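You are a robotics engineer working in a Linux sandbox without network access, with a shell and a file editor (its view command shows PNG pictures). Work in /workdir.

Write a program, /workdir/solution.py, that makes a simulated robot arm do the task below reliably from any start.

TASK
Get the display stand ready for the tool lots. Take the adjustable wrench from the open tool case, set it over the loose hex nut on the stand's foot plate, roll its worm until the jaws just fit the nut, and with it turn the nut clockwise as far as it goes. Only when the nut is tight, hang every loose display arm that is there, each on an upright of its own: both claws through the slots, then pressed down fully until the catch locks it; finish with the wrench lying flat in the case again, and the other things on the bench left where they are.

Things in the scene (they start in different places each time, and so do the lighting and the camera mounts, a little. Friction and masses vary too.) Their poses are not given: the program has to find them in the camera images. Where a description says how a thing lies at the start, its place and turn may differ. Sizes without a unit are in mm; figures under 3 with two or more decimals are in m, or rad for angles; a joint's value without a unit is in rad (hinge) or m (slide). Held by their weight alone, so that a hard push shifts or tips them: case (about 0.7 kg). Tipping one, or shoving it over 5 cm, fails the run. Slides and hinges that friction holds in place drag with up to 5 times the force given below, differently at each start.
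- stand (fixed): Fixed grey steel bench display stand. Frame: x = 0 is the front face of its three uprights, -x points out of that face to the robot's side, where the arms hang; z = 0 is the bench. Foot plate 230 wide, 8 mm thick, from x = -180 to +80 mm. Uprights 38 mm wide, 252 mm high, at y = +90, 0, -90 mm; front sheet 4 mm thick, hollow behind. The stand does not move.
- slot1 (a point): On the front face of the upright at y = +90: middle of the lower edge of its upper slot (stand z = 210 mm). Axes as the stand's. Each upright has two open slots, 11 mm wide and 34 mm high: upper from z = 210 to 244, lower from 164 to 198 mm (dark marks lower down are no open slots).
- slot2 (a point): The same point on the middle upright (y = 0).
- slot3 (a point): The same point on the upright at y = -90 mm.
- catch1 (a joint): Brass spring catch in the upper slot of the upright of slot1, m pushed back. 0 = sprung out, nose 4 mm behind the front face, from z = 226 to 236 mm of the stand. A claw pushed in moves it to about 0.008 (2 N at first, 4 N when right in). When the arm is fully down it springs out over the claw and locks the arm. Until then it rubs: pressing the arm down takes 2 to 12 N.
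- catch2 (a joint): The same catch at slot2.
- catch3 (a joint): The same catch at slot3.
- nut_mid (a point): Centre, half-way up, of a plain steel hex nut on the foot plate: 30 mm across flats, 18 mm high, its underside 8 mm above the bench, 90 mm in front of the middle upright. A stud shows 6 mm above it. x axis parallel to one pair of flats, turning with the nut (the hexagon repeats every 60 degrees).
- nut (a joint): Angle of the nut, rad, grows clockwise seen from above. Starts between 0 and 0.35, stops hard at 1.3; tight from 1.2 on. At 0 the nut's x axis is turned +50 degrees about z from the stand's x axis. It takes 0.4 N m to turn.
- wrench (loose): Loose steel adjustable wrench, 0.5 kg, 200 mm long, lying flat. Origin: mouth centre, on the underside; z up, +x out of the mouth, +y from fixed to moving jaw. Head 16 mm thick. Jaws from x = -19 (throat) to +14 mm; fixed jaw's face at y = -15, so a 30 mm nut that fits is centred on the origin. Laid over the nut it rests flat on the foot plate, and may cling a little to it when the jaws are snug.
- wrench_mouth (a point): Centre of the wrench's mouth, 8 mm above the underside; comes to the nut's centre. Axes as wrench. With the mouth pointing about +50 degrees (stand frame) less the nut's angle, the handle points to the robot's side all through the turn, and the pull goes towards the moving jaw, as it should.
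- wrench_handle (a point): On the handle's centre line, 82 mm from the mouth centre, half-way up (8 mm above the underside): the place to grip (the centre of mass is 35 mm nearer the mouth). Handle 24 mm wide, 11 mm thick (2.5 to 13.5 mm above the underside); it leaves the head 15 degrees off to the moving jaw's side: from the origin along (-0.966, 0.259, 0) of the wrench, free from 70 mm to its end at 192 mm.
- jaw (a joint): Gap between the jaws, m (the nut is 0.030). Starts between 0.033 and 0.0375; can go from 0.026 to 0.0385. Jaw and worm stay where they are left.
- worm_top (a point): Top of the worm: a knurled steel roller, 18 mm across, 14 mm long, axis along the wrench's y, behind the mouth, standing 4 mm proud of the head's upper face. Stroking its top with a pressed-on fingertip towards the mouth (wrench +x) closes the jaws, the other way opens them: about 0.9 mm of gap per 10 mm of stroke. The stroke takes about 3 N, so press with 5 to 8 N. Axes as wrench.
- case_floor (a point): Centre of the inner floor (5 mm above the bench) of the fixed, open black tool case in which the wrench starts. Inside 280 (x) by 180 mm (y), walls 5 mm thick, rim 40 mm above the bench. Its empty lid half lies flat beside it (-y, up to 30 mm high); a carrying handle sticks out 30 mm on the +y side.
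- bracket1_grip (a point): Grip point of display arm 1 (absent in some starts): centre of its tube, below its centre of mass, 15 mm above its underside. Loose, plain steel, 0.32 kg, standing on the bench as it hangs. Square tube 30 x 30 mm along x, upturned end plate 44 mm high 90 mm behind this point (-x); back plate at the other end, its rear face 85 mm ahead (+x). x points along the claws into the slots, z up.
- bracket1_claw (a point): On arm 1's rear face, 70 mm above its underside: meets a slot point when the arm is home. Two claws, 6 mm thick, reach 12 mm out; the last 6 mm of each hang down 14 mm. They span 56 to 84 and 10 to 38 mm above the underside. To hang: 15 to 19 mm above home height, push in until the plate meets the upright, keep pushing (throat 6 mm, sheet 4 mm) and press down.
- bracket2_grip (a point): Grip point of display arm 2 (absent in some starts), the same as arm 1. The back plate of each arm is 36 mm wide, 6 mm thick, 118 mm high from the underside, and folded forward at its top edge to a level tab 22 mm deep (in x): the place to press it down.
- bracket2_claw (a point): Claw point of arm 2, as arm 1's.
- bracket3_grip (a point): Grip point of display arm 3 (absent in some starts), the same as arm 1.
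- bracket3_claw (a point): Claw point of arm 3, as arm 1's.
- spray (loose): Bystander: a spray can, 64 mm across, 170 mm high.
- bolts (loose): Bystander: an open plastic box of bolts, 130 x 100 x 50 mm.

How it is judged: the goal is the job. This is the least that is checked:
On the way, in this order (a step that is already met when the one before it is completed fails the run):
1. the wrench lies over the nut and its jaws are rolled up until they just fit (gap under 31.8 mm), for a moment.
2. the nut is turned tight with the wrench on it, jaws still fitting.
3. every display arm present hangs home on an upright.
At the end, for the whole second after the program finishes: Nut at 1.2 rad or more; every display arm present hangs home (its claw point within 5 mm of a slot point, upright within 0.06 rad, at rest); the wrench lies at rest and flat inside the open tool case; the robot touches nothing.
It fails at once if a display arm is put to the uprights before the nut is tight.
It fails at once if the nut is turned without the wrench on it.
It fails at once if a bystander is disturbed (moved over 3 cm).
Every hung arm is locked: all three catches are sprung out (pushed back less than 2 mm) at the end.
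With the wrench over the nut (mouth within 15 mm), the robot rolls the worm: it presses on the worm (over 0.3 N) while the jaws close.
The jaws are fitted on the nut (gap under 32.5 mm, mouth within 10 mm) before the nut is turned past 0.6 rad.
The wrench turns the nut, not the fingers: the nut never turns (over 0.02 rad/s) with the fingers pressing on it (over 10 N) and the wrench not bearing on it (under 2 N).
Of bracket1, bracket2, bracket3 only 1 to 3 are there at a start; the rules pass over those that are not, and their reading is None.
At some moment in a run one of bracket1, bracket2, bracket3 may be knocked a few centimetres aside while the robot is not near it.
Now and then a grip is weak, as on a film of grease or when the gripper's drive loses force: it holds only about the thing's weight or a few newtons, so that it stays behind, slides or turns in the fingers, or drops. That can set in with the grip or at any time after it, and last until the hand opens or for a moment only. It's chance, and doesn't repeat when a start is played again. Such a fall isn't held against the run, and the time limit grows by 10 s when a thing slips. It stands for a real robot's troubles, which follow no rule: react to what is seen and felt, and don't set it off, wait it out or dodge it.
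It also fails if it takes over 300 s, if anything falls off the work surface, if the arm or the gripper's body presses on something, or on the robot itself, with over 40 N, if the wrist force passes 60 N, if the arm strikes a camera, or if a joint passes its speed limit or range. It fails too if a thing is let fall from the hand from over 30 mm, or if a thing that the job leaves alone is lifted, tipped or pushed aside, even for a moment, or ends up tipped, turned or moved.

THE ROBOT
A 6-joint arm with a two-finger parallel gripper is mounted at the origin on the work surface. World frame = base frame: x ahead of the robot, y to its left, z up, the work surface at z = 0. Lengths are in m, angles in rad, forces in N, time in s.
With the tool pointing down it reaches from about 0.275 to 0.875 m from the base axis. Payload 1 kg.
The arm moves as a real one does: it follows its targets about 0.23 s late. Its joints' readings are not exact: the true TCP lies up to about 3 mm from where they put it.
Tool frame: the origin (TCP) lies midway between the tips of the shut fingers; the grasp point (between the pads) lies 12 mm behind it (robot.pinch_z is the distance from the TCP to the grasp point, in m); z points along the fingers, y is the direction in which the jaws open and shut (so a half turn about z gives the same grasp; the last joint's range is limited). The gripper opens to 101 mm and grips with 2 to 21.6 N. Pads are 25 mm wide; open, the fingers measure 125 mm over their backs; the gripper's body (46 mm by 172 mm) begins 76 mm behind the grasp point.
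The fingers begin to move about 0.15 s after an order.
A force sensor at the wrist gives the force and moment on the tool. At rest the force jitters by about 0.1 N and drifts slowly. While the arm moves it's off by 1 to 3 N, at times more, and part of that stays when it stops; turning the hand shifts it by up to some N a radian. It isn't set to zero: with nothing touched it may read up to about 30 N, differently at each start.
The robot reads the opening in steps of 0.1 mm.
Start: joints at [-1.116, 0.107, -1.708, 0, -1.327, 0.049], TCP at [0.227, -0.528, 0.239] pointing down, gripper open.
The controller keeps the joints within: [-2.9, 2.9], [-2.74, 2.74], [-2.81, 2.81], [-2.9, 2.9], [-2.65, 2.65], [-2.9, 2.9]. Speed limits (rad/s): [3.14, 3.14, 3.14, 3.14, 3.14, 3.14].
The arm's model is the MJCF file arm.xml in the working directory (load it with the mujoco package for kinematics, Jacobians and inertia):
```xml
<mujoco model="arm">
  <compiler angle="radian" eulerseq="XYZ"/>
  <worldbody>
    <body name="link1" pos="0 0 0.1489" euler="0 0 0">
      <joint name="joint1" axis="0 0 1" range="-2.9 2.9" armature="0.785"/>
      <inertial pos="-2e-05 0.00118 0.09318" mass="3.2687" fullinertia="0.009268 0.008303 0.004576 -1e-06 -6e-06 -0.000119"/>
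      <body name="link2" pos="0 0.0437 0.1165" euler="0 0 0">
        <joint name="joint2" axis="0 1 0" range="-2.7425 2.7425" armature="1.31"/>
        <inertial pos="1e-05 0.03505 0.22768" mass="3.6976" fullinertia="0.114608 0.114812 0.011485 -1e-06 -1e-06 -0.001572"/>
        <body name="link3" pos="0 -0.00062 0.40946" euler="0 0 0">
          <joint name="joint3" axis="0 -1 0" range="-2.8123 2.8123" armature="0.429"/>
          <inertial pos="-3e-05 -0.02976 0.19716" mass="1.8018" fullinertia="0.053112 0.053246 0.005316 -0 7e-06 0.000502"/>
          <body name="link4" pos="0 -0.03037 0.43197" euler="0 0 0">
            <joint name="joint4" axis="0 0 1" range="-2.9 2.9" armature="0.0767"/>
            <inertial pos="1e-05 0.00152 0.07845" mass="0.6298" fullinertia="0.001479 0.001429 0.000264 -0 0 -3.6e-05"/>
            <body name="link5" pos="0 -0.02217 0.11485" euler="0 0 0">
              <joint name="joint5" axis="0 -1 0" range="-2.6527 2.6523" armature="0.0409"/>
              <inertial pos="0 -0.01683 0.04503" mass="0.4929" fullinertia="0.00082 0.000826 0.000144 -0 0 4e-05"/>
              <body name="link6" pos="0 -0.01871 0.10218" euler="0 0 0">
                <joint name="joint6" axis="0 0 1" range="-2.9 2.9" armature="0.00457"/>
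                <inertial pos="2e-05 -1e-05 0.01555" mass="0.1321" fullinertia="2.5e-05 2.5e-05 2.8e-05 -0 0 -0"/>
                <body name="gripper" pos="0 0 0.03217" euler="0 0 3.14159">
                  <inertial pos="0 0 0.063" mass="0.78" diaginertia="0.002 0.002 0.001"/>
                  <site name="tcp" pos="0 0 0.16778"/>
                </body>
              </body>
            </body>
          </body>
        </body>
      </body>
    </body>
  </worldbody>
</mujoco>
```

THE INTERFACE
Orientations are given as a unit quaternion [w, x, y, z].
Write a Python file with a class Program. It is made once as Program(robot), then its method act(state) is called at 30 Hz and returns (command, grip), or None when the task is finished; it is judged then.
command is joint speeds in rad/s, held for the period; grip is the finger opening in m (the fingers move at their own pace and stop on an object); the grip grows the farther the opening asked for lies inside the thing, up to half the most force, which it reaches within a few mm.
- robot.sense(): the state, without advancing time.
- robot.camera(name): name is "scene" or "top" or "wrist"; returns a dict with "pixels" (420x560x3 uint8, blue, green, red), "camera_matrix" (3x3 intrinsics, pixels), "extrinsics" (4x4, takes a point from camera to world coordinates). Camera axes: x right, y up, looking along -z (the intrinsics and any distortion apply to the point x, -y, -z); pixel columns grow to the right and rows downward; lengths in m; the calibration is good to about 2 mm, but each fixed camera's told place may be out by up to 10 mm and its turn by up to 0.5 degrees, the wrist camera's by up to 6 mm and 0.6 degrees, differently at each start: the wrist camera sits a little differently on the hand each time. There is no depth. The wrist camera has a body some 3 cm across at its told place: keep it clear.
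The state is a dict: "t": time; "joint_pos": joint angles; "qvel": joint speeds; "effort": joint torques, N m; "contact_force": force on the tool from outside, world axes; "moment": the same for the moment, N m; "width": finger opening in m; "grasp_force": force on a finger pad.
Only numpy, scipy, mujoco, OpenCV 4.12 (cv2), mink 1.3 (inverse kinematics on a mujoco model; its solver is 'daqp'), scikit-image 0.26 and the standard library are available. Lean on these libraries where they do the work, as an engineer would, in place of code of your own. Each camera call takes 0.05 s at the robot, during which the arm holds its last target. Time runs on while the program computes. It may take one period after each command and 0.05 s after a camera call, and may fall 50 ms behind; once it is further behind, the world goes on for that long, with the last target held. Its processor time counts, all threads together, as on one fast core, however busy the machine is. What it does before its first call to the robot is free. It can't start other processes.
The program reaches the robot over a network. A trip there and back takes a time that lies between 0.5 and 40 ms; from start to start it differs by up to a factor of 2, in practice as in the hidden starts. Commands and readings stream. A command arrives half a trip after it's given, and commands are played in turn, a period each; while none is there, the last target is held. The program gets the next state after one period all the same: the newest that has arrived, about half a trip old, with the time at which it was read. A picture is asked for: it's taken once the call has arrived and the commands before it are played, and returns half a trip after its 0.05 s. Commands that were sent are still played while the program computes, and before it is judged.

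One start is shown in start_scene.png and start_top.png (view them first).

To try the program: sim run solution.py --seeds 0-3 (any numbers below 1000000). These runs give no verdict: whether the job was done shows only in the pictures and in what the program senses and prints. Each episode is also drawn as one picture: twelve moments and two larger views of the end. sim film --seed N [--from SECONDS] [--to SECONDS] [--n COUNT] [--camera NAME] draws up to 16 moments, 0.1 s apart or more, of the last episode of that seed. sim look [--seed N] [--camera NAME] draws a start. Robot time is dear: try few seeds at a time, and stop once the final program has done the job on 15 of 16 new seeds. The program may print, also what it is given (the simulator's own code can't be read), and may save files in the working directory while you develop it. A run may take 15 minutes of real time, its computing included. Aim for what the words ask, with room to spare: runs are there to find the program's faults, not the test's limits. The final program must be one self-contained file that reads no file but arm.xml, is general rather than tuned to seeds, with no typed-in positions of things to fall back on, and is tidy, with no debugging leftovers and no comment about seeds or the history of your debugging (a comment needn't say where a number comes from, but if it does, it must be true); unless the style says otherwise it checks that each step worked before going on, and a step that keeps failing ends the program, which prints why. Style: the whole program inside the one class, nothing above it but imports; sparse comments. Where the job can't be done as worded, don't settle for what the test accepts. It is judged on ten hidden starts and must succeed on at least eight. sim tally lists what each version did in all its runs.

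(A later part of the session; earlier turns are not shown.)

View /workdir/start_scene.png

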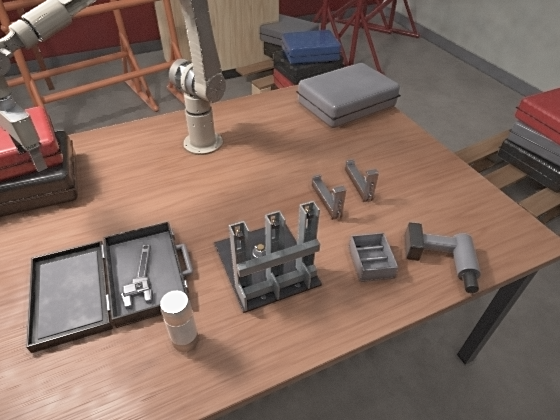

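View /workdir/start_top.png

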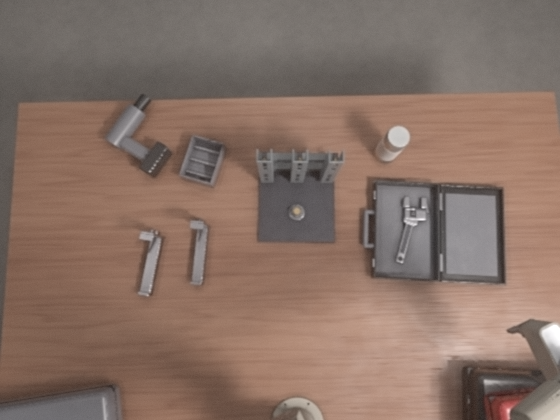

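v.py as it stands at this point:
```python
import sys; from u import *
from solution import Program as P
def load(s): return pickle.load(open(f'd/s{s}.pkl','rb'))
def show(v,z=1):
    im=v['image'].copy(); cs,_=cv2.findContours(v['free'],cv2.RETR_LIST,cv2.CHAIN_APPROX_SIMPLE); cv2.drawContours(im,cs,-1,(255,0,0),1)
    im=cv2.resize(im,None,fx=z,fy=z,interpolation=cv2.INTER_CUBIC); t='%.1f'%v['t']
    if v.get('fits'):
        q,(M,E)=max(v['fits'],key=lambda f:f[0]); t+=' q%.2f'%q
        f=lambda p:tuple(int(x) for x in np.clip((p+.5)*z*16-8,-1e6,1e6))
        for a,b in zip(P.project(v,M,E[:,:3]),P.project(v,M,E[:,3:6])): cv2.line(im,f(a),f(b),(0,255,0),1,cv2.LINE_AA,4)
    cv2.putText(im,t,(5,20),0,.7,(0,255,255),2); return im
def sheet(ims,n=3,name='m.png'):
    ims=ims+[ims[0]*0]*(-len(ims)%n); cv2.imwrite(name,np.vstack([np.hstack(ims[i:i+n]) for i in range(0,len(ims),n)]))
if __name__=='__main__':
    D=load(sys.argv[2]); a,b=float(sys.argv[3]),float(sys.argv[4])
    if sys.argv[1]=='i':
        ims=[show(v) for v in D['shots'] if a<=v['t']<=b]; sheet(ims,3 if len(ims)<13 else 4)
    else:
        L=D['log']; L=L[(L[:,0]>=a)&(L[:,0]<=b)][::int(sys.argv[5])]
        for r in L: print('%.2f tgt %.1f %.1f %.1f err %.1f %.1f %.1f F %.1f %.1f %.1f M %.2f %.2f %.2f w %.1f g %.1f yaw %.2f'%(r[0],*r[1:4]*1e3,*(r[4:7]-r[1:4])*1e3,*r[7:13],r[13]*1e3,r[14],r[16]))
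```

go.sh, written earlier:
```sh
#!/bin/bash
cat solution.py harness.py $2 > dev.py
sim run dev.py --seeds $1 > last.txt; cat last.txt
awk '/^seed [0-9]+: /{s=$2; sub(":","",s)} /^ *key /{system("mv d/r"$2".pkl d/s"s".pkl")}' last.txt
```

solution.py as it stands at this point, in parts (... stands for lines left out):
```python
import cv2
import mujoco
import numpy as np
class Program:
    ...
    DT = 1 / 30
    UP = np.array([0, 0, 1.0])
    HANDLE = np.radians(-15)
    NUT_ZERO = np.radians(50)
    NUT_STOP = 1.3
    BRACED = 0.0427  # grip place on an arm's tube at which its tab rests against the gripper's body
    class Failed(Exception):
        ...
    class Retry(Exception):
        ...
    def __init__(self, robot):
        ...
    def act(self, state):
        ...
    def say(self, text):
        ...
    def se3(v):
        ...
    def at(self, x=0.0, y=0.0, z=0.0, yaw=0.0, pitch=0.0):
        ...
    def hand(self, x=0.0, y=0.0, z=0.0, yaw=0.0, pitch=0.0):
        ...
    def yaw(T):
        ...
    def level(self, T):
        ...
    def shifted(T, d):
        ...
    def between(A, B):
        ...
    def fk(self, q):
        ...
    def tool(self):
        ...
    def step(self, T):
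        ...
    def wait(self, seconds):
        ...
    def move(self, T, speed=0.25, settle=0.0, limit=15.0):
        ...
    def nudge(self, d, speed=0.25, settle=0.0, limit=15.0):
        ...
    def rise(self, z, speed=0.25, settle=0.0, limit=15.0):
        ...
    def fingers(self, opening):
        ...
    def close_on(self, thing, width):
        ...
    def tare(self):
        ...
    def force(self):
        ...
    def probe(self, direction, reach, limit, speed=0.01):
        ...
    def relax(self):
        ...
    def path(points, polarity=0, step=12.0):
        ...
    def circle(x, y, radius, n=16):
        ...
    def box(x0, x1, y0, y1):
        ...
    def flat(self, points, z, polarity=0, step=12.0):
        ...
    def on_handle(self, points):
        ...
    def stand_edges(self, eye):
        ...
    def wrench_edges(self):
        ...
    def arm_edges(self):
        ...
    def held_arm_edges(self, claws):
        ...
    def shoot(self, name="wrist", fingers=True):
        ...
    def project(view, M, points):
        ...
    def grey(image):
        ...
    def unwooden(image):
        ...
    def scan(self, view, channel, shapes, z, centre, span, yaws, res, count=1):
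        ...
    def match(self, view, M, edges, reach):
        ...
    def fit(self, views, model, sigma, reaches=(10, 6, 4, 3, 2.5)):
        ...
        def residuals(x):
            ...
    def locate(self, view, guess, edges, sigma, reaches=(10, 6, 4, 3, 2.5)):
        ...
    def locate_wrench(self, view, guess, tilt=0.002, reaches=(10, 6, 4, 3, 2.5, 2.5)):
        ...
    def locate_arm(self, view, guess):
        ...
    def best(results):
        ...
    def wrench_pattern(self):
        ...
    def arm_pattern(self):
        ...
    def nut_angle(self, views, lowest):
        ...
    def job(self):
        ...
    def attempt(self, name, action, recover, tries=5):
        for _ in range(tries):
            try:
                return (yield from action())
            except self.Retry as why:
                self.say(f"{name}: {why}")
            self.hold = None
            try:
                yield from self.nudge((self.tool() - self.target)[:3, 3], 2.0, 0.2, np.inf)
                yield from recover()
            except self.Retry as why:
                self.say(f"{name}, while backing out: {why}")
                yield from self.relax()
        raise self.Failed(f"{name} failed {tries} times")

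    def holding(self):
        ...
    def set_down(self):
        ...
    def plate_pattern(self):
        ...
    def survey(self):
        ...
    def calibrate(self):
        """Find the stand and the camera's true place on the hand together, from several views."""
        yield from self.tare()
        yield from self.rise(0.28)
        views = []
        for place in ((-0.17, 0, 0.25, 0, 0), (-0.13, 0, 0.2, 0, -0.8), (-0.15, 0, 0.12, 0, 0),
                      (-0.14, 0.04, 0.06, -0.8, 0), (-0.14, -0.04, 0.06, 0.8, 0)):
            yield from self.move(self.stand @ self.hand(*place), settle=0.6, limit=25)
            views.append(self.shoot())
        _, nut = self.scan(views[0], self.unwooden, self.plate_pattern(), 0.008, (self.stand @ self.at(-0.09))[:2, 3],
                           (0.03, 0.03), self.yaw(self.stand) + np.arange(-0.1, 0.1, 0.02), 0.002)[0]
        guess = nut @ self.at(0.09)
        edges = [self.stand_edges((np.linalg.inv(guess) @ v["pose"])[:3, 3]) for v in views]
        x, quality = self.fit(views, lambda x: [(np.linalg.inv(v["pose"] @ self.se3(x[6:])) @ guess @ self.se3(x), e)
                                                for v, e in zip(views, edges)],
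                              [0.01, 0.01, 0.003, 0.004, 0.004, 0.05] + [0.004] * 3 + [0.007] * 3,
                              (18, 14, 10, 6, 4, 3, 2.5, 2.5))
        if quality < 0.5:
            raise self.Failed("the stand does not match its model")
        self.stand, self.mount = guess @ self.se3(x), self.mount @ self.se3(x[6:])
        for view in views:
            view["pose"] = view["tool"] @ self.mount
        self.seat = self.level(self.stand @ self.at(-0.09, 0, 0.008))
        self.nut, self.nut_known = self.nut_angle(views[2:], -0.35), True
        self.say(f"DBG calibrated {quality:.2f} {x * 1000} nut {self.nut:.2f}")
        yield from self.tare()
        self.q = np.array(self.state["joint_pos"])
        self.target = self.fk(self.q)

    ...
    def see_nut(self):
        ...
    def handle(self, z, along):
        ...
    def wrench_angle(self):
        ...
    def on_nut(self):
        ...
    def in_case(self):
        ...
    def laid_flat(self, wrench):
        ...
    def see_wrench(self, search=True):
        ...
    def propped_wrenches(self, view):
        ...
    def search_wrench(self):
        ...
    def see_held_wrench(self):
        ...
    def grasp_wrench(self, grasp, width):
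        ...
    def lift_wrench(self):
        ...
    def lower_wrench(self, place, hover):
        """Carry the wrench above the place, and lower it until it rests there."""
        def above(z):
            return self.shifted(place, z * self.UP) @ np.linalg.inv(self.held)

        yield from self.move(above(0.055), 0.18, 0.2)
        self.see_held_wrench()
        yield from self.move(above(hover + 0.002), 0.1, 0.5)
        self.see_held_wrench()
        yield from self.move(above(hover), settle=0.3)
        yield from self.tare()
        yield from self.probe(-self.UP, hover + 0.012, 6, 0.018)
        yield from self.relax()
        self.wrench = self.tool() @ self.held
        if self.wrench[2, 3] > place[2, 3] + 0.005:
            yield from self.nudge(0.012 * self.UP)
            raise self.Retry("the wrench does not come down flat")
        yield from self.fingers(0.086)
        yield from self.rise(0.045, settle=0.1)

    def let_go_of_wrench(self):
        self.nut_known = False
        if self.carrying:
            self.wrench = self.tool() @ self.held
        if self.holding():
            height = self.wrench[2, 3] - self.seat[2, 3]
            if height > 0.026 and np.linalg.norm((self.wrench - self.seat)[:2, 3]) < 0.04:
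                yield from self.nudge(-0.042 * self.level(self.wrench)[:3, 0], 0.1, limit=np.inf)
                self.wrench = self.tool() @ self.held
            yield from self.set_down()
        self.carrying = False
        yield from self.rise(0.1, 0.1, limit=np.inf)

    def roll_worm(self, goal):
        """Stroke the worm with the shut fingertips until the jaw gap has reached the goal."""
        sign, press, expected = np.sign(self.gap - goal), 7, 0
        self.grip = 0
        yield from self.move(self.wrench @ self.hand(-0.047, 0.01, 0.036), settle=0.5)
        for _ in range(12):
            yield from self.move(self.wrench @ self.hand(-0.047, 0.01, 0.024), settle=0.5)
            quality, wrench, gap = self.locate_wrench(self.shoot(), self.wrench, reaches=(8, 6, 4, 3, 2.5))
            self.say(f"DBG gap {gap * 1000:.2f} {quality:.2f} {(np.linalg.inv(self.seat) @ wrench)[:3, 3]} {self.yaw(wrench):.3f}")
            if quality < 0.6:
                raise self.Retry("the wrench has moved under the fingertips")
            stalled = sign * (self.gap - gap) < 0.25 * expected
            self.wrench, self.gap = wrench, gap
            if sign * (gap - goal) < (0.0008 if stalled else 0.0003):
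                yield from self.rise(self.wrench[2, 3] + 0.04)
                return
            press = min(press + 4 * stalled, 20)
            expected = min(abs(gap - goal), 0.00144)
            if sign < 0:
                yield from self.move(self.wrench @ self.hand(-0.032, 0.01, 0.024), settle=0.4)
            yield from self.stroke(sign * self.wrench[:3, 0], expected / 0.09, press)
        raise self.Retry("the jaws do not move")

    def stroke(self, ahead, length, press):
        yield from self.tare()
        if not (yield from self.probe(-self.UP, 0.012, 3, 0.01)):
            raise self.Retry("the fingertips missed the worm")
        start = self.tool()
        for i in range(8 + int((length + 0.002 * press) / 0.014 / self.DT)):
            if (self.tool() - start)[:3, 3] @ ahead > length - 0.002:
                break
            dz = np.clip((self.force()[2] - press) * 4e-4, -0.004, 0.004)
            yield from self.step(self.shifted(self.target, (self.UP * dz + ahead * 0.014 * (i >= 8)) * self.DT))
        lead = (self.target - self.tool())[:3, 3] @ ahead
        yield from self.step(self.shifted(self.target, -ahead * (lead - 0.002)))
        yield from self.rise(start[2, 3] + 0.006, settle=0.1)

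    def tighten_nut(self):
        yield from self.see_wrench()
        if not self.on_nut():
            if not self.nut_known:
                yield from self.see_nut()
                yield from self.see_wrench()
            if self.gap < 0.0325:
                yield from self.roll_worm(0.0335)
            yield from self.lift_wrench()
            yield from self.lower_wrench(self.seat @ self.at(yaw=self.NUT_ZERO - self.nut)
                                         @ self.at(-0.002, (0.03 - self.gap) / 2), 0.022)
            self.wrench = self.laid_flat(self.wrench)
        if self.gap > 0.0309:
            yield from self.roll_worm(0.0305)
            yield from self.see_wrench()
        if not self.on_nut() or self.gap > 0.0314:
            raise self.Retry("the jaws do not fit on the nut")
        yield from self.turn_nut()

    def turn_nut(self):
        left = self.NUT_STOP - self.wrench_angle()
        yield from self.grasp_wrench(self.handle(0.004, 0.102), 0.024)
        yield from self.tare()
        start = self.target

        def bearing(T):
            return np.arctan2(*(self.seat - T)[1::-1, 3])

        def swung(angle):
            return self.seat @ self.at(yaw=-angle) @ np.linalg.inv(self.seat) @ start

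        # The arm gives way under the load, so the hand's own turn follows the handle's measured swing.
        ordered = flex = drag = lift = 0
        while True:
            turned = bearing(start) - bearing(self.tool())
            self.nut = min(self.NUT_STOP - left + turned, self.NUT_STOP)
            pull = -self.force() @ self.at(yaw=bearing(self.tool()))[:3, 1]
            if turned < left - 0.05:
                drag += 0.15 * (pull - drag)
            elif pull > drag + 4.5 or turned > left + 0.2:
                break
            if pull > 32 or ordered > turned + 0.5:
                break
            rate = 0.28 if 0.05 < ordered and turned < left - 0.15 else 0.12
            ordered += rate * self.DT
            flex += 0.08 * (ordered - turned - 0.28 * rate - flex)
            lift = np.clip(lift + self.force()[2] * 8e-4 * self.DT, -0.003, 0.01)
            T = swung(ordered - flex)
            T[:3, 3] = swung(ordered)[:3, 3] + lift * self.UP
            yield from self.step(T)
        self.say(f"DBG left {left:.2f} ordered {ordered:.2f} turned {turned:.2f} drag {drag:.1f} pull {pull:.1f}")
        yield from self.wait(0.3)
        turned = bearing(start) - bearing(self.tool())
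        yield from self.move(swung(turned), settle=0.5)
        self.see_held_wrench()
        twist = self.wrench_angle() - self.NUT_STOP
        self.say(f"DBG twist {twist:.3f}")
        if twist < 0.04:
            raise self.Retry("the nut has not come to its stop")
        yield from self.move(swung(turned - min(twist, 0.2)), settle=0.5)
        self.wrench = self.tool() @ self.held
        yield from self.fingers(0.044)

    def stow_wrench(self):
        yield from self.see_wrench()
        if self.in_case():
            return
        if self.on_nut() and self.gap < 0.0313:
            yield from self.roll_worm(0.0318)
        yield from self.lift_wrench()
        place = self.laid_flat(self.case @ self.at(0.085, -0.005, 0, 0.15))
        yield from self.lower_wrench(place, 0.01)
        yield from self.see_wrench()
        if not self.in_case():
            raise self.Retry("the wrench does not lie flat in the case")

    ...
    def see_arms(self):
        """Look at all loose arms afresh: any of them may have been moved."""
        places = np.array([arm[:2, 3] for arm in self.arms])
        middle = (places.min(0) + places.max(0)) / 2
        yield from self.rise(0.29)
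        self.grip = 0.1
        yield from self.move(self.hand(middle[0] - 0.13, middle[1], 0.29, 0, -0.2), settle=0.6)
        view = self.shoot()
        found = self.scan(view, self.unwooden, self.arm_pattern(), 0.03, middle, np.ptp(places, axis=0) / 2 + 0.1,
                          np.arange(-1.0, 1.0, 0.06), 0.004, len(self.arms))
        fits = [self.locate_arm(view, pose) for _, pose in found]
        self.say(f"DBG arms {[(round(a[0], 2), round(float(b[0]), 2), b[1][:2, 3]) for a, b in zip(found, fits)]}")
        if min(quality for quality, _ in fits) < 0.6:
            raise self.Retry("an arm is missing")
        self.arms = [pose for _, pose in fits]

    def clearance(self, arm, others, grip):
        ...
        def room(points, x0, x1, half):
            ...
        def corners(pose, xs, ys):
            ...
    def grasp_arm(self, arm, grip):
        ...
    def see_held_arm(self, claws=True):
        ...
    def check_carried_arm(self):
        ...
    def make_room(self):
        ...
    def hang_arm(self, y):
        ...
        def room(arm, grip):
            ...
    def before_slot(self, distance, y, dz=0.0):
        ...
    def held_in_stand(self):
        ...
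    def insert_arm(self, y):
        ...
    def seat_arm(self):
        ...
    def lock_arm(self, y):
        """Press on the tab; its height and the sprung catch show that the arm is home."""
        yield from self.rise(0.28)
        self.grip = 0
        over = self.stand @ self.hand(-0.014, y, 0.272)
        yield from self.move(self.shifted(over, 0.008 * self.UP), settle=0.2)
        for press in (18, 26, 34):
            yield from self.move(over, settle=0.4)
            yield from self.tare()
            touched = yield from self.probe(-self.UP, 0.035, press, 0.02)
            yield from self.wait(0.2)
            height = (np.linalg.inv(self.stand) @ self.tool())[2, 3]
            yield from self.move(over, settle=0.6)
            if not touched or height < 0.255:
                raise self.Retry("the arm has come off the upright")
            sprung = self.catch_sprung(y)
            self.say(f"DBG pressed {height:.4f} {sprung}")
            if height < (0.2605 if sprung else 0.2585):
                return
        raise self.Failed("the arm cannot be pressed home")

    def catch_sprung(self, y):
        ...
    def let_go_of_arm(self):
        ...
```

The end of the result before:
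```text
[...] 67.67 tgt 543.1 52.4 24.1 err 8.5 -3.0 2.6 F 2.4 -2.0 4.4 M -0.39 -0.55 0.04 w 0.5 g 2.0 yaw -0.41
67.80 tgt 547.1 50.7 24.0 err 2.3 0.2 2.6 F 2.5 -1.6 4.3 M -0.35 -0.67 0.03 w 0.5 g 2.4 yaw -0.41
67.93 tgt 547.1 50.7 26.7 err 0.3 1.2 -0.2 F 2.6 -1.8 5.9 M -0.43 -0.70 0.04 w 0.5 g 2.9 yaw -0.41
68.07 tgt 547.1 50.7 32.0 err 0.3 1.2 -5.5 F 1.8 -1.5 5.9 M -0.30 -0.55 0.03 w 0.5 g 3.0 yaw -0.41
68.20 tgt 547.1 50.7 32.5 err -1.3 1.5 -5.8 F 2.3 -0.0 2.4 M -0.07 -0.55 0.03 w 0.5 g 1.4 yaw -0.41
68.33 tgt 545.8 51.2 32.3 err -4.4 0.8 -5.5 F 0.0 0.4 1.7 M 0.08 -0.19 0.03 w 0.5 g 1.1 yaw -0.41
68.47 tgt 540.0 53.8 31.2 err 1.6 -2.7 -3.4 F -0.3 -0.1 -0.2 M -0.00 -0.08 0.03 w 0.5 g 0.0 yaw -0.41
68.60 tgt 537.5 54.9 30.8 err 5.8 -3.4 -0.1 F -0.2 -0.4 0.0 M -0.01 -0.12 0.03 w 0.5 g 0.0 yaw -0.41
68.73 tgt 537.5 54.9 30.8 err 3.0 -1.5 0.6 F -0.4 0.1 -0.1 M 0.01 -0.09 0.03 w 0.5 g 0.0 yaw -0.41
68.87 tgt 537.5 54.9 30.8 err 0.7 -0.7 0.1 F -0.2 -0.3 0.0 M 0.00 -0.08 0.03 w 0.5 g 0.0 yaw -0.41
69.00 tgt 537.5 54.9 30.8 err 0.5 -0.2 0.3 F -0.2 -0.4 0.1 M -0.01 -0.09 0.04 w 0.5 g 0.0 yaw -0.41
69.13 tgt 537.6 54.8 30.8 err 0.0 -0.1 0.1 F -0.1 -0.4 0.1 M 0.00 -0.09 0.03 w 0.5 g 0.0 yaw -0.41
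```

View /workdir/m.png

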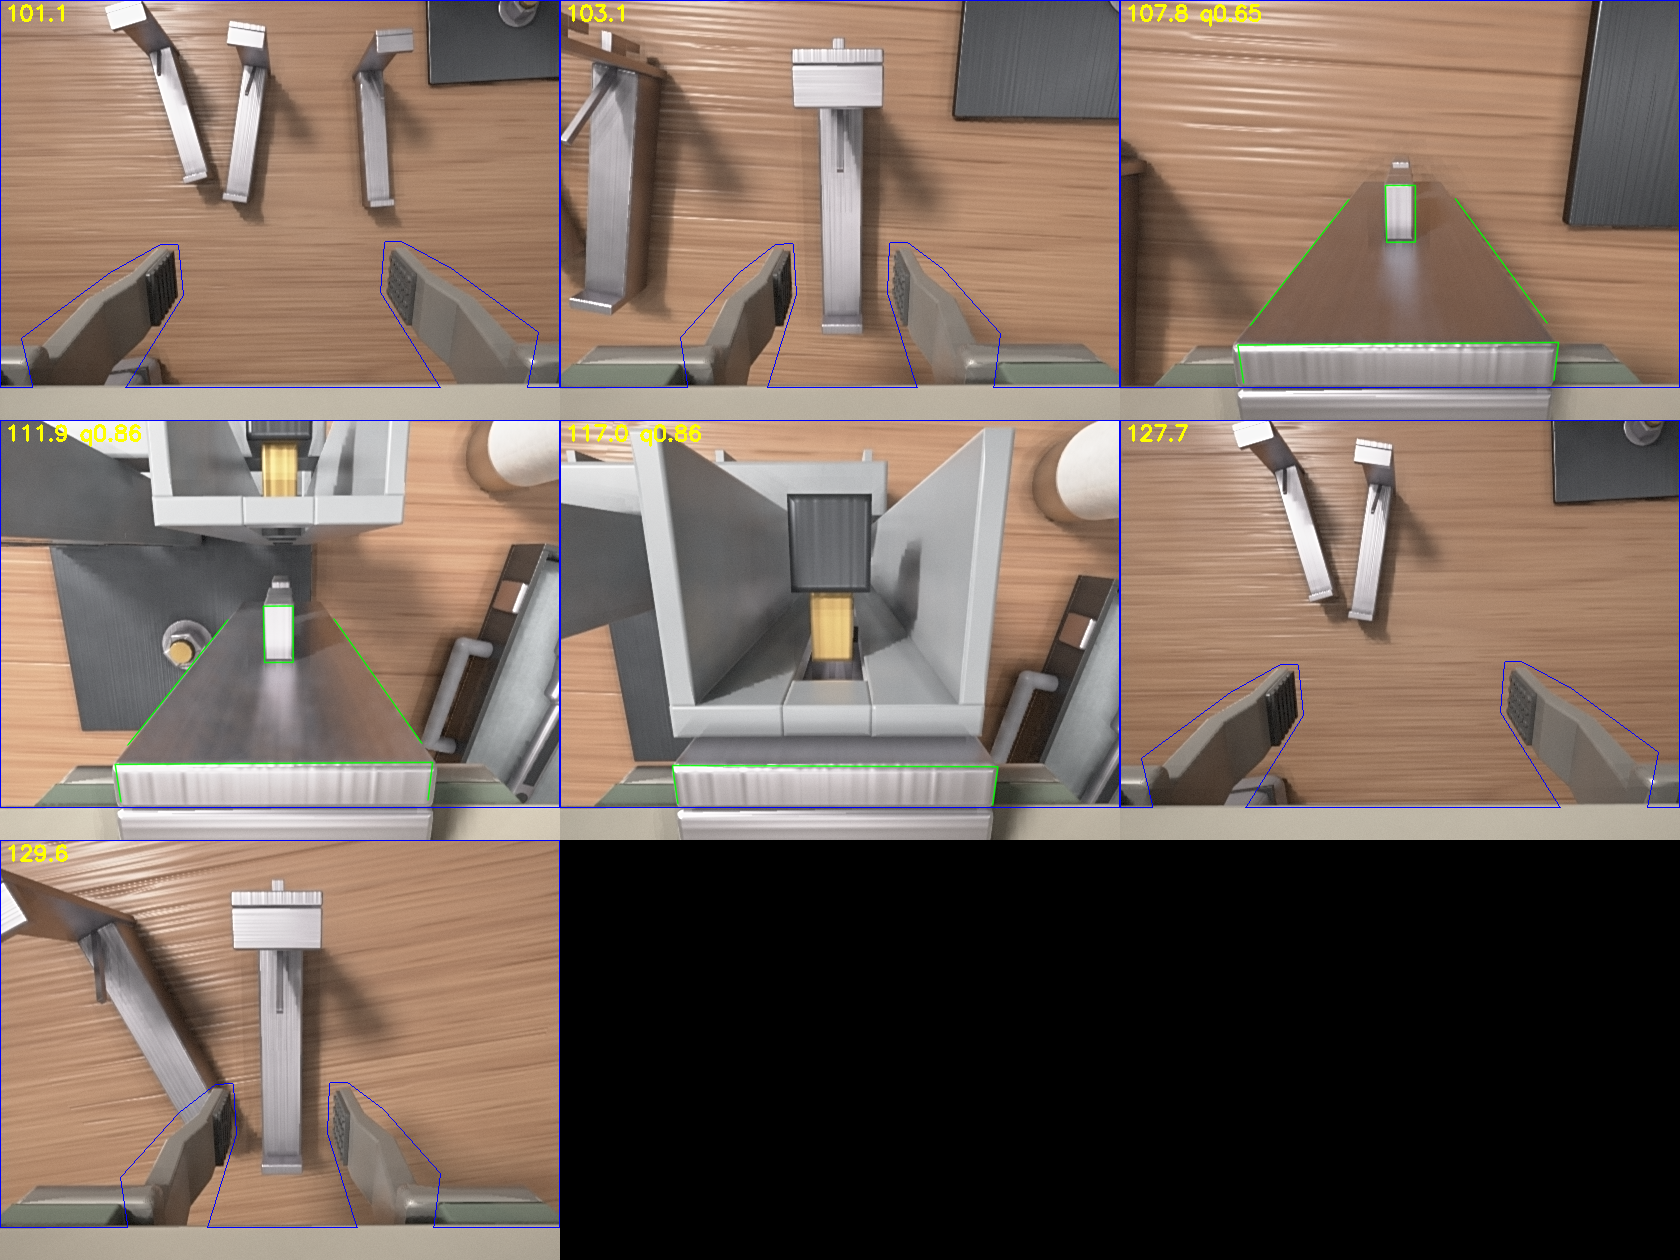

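```bash
cd /workdir; python - <<'E'
s=open('solution.py').read()
def rep(a,b):
    global s
    assert a in s,a
    s=s.replace(a,b)
rep("""            touched = yield from self.probe(-self.UP, 0.035, press, 0.02)
            yield from self.wait(0.2)
""","""            touched = yield from self.probe(-self.UP, 0.025, 2.5, 0.025)
            if touched:
                yield from self.probe(-self.UP, 0.0015 * press, press, 0.03)
            yield from self.wait(0.2)
""")
rep("""                yield from self.nudge((self.tool() - self.target)[:3, 3], 2.0, 0.2, np.inf)
""","""                if np.linalg.norm(self.force()) > 9:
                    yield from self.nudge((self.tool() - self.target)[:3, 3], 2.0, 0.2, np.inf)
""")
rep("""    def let_go_of_wrench(self):
        self.nut_known = False
""","""    def let_go_of_wrench(self):
""")
rep("""            yield from self.nudge(0.012 * self.UP)
""","""            self.nut_known = False
            yield from self.nudge(0.012 * self.UP)
""")
rep("""        start = self.target

""","""        start, self.nut_known = self.target, False

""")
rep("def roll_worm(self, goal):","def roll_worm(self, goal, tolerance):")
rep("sign, press, expected = np.sign(self.gap - goal), 7, 0","sign, expected = np.sign(self.gap - goal), 0\n        press = 7 if sign > 0 else 10")
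rep("(0.0008 if stalled else 0.0003)","tolerance + 0.0005 * stalled")
rep("self.roll_worm(0.0335)","self.roll_worm(0.034, 0.001)")
rep("self.roll_worm(0.0305)","self.roll_worm(0.0305, 0.0003)")
rep("self.roll_worm(0.0318)","self.roll_worm(0.0322, 0.0011)")
rep("self.on_nut() and self.gap < 0.0313","self.on_nut() and self.gap < 0.0311")
rep("- press) * 4e-4, -0.004, 0.004)","- press) * 8e-4, -0.006, 0.006)")
rep("if min(quality for quality, _ in fits) < 0.6:","if min(quality for quality, _ in fits) < 0.7 or found[-1][0] < 0.68:")
rep("""        yield from self.rise(0.28)
        self.grip = 0
""","""        yield from self.rise(0.28, 0.18, 0.1)
        self.grip = 0
""")
open('solution.py','w').write(s)
E
cat > x2.py <<'E'
class Program(Program):
    t_drop=None
    def act(s,st):
        if s.t_drop and st['t']>s.t_drop and s.carrying: s.grip=.0299
        return super().act(st)
    def close_on(s,*a):
        yield from super().close_on(*a)
        if s.delay: s.t_drop=s.state['t']+s.delay
    def job(s):
        s.survey(); yield from s.calibrate()
        rng=np.random.default_rng(int(s.key))
        for y,d in zip((-.09,0,.09),(6.,4.,2.)):
            s.delay=d+rng.uniform(-1,1)
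            try: yield from s.hang_arm(y)
            except s.Retry as e: s.say(f'{e} {s.delay:.1f} {s.held_in_stand()}')
            s.t_drop=None
            if not s.carrying: break
            p=(s.tool()@s.held); s.arms.pop(0); s.hold=None; s.carrying=False; s.grip=.1
            yield from s.wait(.5)
            yield from s.nudge(-.03*s.target[:3,0],limit=np.inf); yield from s.rise(.26,limit=np.inf)
            l=(np.linalg.inv(s.stand)@p)[:3,3]; x=min(l[0],-.09)
            for dy,yaw in((0,0),(.07,0),(-.07,0)):
                yield from s.move(s.stand@s.hand(x-.09,l[1]+dy,.22,yaw,-.15),settle=.6); s.shoot(); s.shots[-1]['lost']=p; s.shots[-1]['dy']=dy
            s.shoot('top')
E
./go.sh 0,1,5 x2.py | grep -v "DBG held"; python - <<'E'
from v import *
sheet([show(v) for s in (0,1,5) for v in load(s)['shots'] if v.get('dy')==0])
E
for s in 0 1 5; do cp d/s$s.pkl d/sdrop$s.pkl; done
```

View /workdir/m.png

```text
seed 0: ran (40.04 s, 0.82 s of it while the program computed)
  peaks (forces smoothed over 0.04 s; joint_speed as a share of its limit): {'wrist_N': 22.04, 'joint_speed': 0.69}
  printed:
    key 237774116
      0.0 s  DBG stand 0.94 wrench 0.52 case 0.62 arms [0.93, 0.93, 0.9]
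     10.6 s  DBG calibrated 0.93 [  1.806   -3.9399  -1.2372   0.3737  -0.9526 -18.0584  -3.0415   1.3128  -0.7982   6.4735  -7.7073 -13.8486] nut 0.02
     14.2 s  DBG arms [(0.9, 0.95, array([0.4967, 0.186 ])), (0.9, 0.95, array([0.463 , 0.4116])), (0.87, 1.0, array([0.5315, 0.2901]))]
     14.2 s  DBG room [62, 34, -11]
     16.2 s  DBG arm 1.00 [ 0.4632  0.4126 -0.0012]
     29.4 s  DBG in [-0.     -0.09    0.2267] [-10.846    1.6335   4.9471]
     31.5 s  DBG down [ 0.0001 -0.09    0.2104] [-9.9438  1.5362  7.1898]
     38.6 s  DBG brass 74.0 107.0 126.0
     38.6 s  DBG pressed 0.2572 True
seed 1: ran (39.76 s, 0.83 s of it while the program computed)
  peaks (forces smoothed over 0.04 s; joint_speed as a share of its limit): {'wrist_N': 22.59, 'joint_speed': 0.69}
  printed:
    key 63007450
      0.0 s  DBG stand 0.94 wrench 0.57 case 0.70 arms [0.94, 0.93, 0.93]
     10.6 s  DBG calibrated 0.92 [  0.1871  -6.8788  -1.117   -0.8947  -1.1815 -11.0247   3.3039   0.0272  -0.2778   7.0934  -4.1503  -9.7157] nut 0.27
     14.2 s  DBG arms [(0.93, 0.95, array([0.4579, 0.401 ])), (0.93, 1.0, array([0.5041, 0.304 ])), (0.91, 1.0, array([0.5311, 0.1837]))]
     14.2 s  DBG room [35, 21, -4]
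     16.2 s  DBG arm 0.93 [ 0.458   0.4023 -0.0011]
     28.9 s  DBG in [-0.0004 -0.09    0.2268] [-11.0762   0.2426   4.9439]
     31.1 s  DBG down [-0.0003 -0.0903  0.21  ] [-10.278   -0.593    8.3652]
     38.4 s  DBG brass 75.0 105.0 127.0
     38.4 s  DBG pressed 0.2569 True
seed 5: ran (39.43 s, 0.64 s of it while the program computed)
  peaks (forces smoothed over 0.04 s; joint_speed as a share of its limit): {'wrist_N': 23.15, 'joint_speed': 0.69}
  printed:
    key 34351648
      0.0 s  DBG stand 0.93 wrench 0.55 case 0.71 arms [0.93, 0.89, 0.86]
     10.6 s  DBG calibrated 0.93 [-6.0185  1.3662 -1.1449  2.0669 -1.112   4.5221 -1.8214 -6.5082  1.2488  3.5378  0.2644 -6.4175] nut 0.35
     14.1 s  DBG arms [(0.92, 0.93, array([0.5244, 0.4033])), (0.88, 0.98, array([0.5334, 0.3011])), (0.87, 0.94, array([0.5496, 0.2128]))]
     14.1 s  DBG room [7, 6, -19]
     16.0 s  DBG arm 0.98 [ 0.5243  0.4044 -0.0011]
     28.6 s  DBG in [ 0.0001 -0.0902  0.2269] [-12.0843   0.5631   5.5714]
     30.8 s  DBG down [ 0.0001 -0.0901  0.2103] [-11.4542   1.0196   8.461 ]
     38.0 s  DBG brass 59.0 86.0 104.0
     38.0 s  DBG pressed 0.2572 True
seed 0 drawn, picture: /workdir/pics/film_14_0.png
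seed 1 drawn, picture: /workdir/pics/film_14_1.png
seed 5 drawn, picture: /workdir/pics/film_14_5.png
3 run
Traceback (most recent call last):
  File "<stdin>", line 2, in <module>
  File "/workdir/v.py", line 13, in sheet
    ims=ims+[ims[0]*0]*(-len(ims)%n); cv2.imwrite(name,np.vstack([np.hstack(ims[i:i+n]) for i in range(0,len(ims),n)]))
             ~~~^^^
IndexError: list index out of range
```

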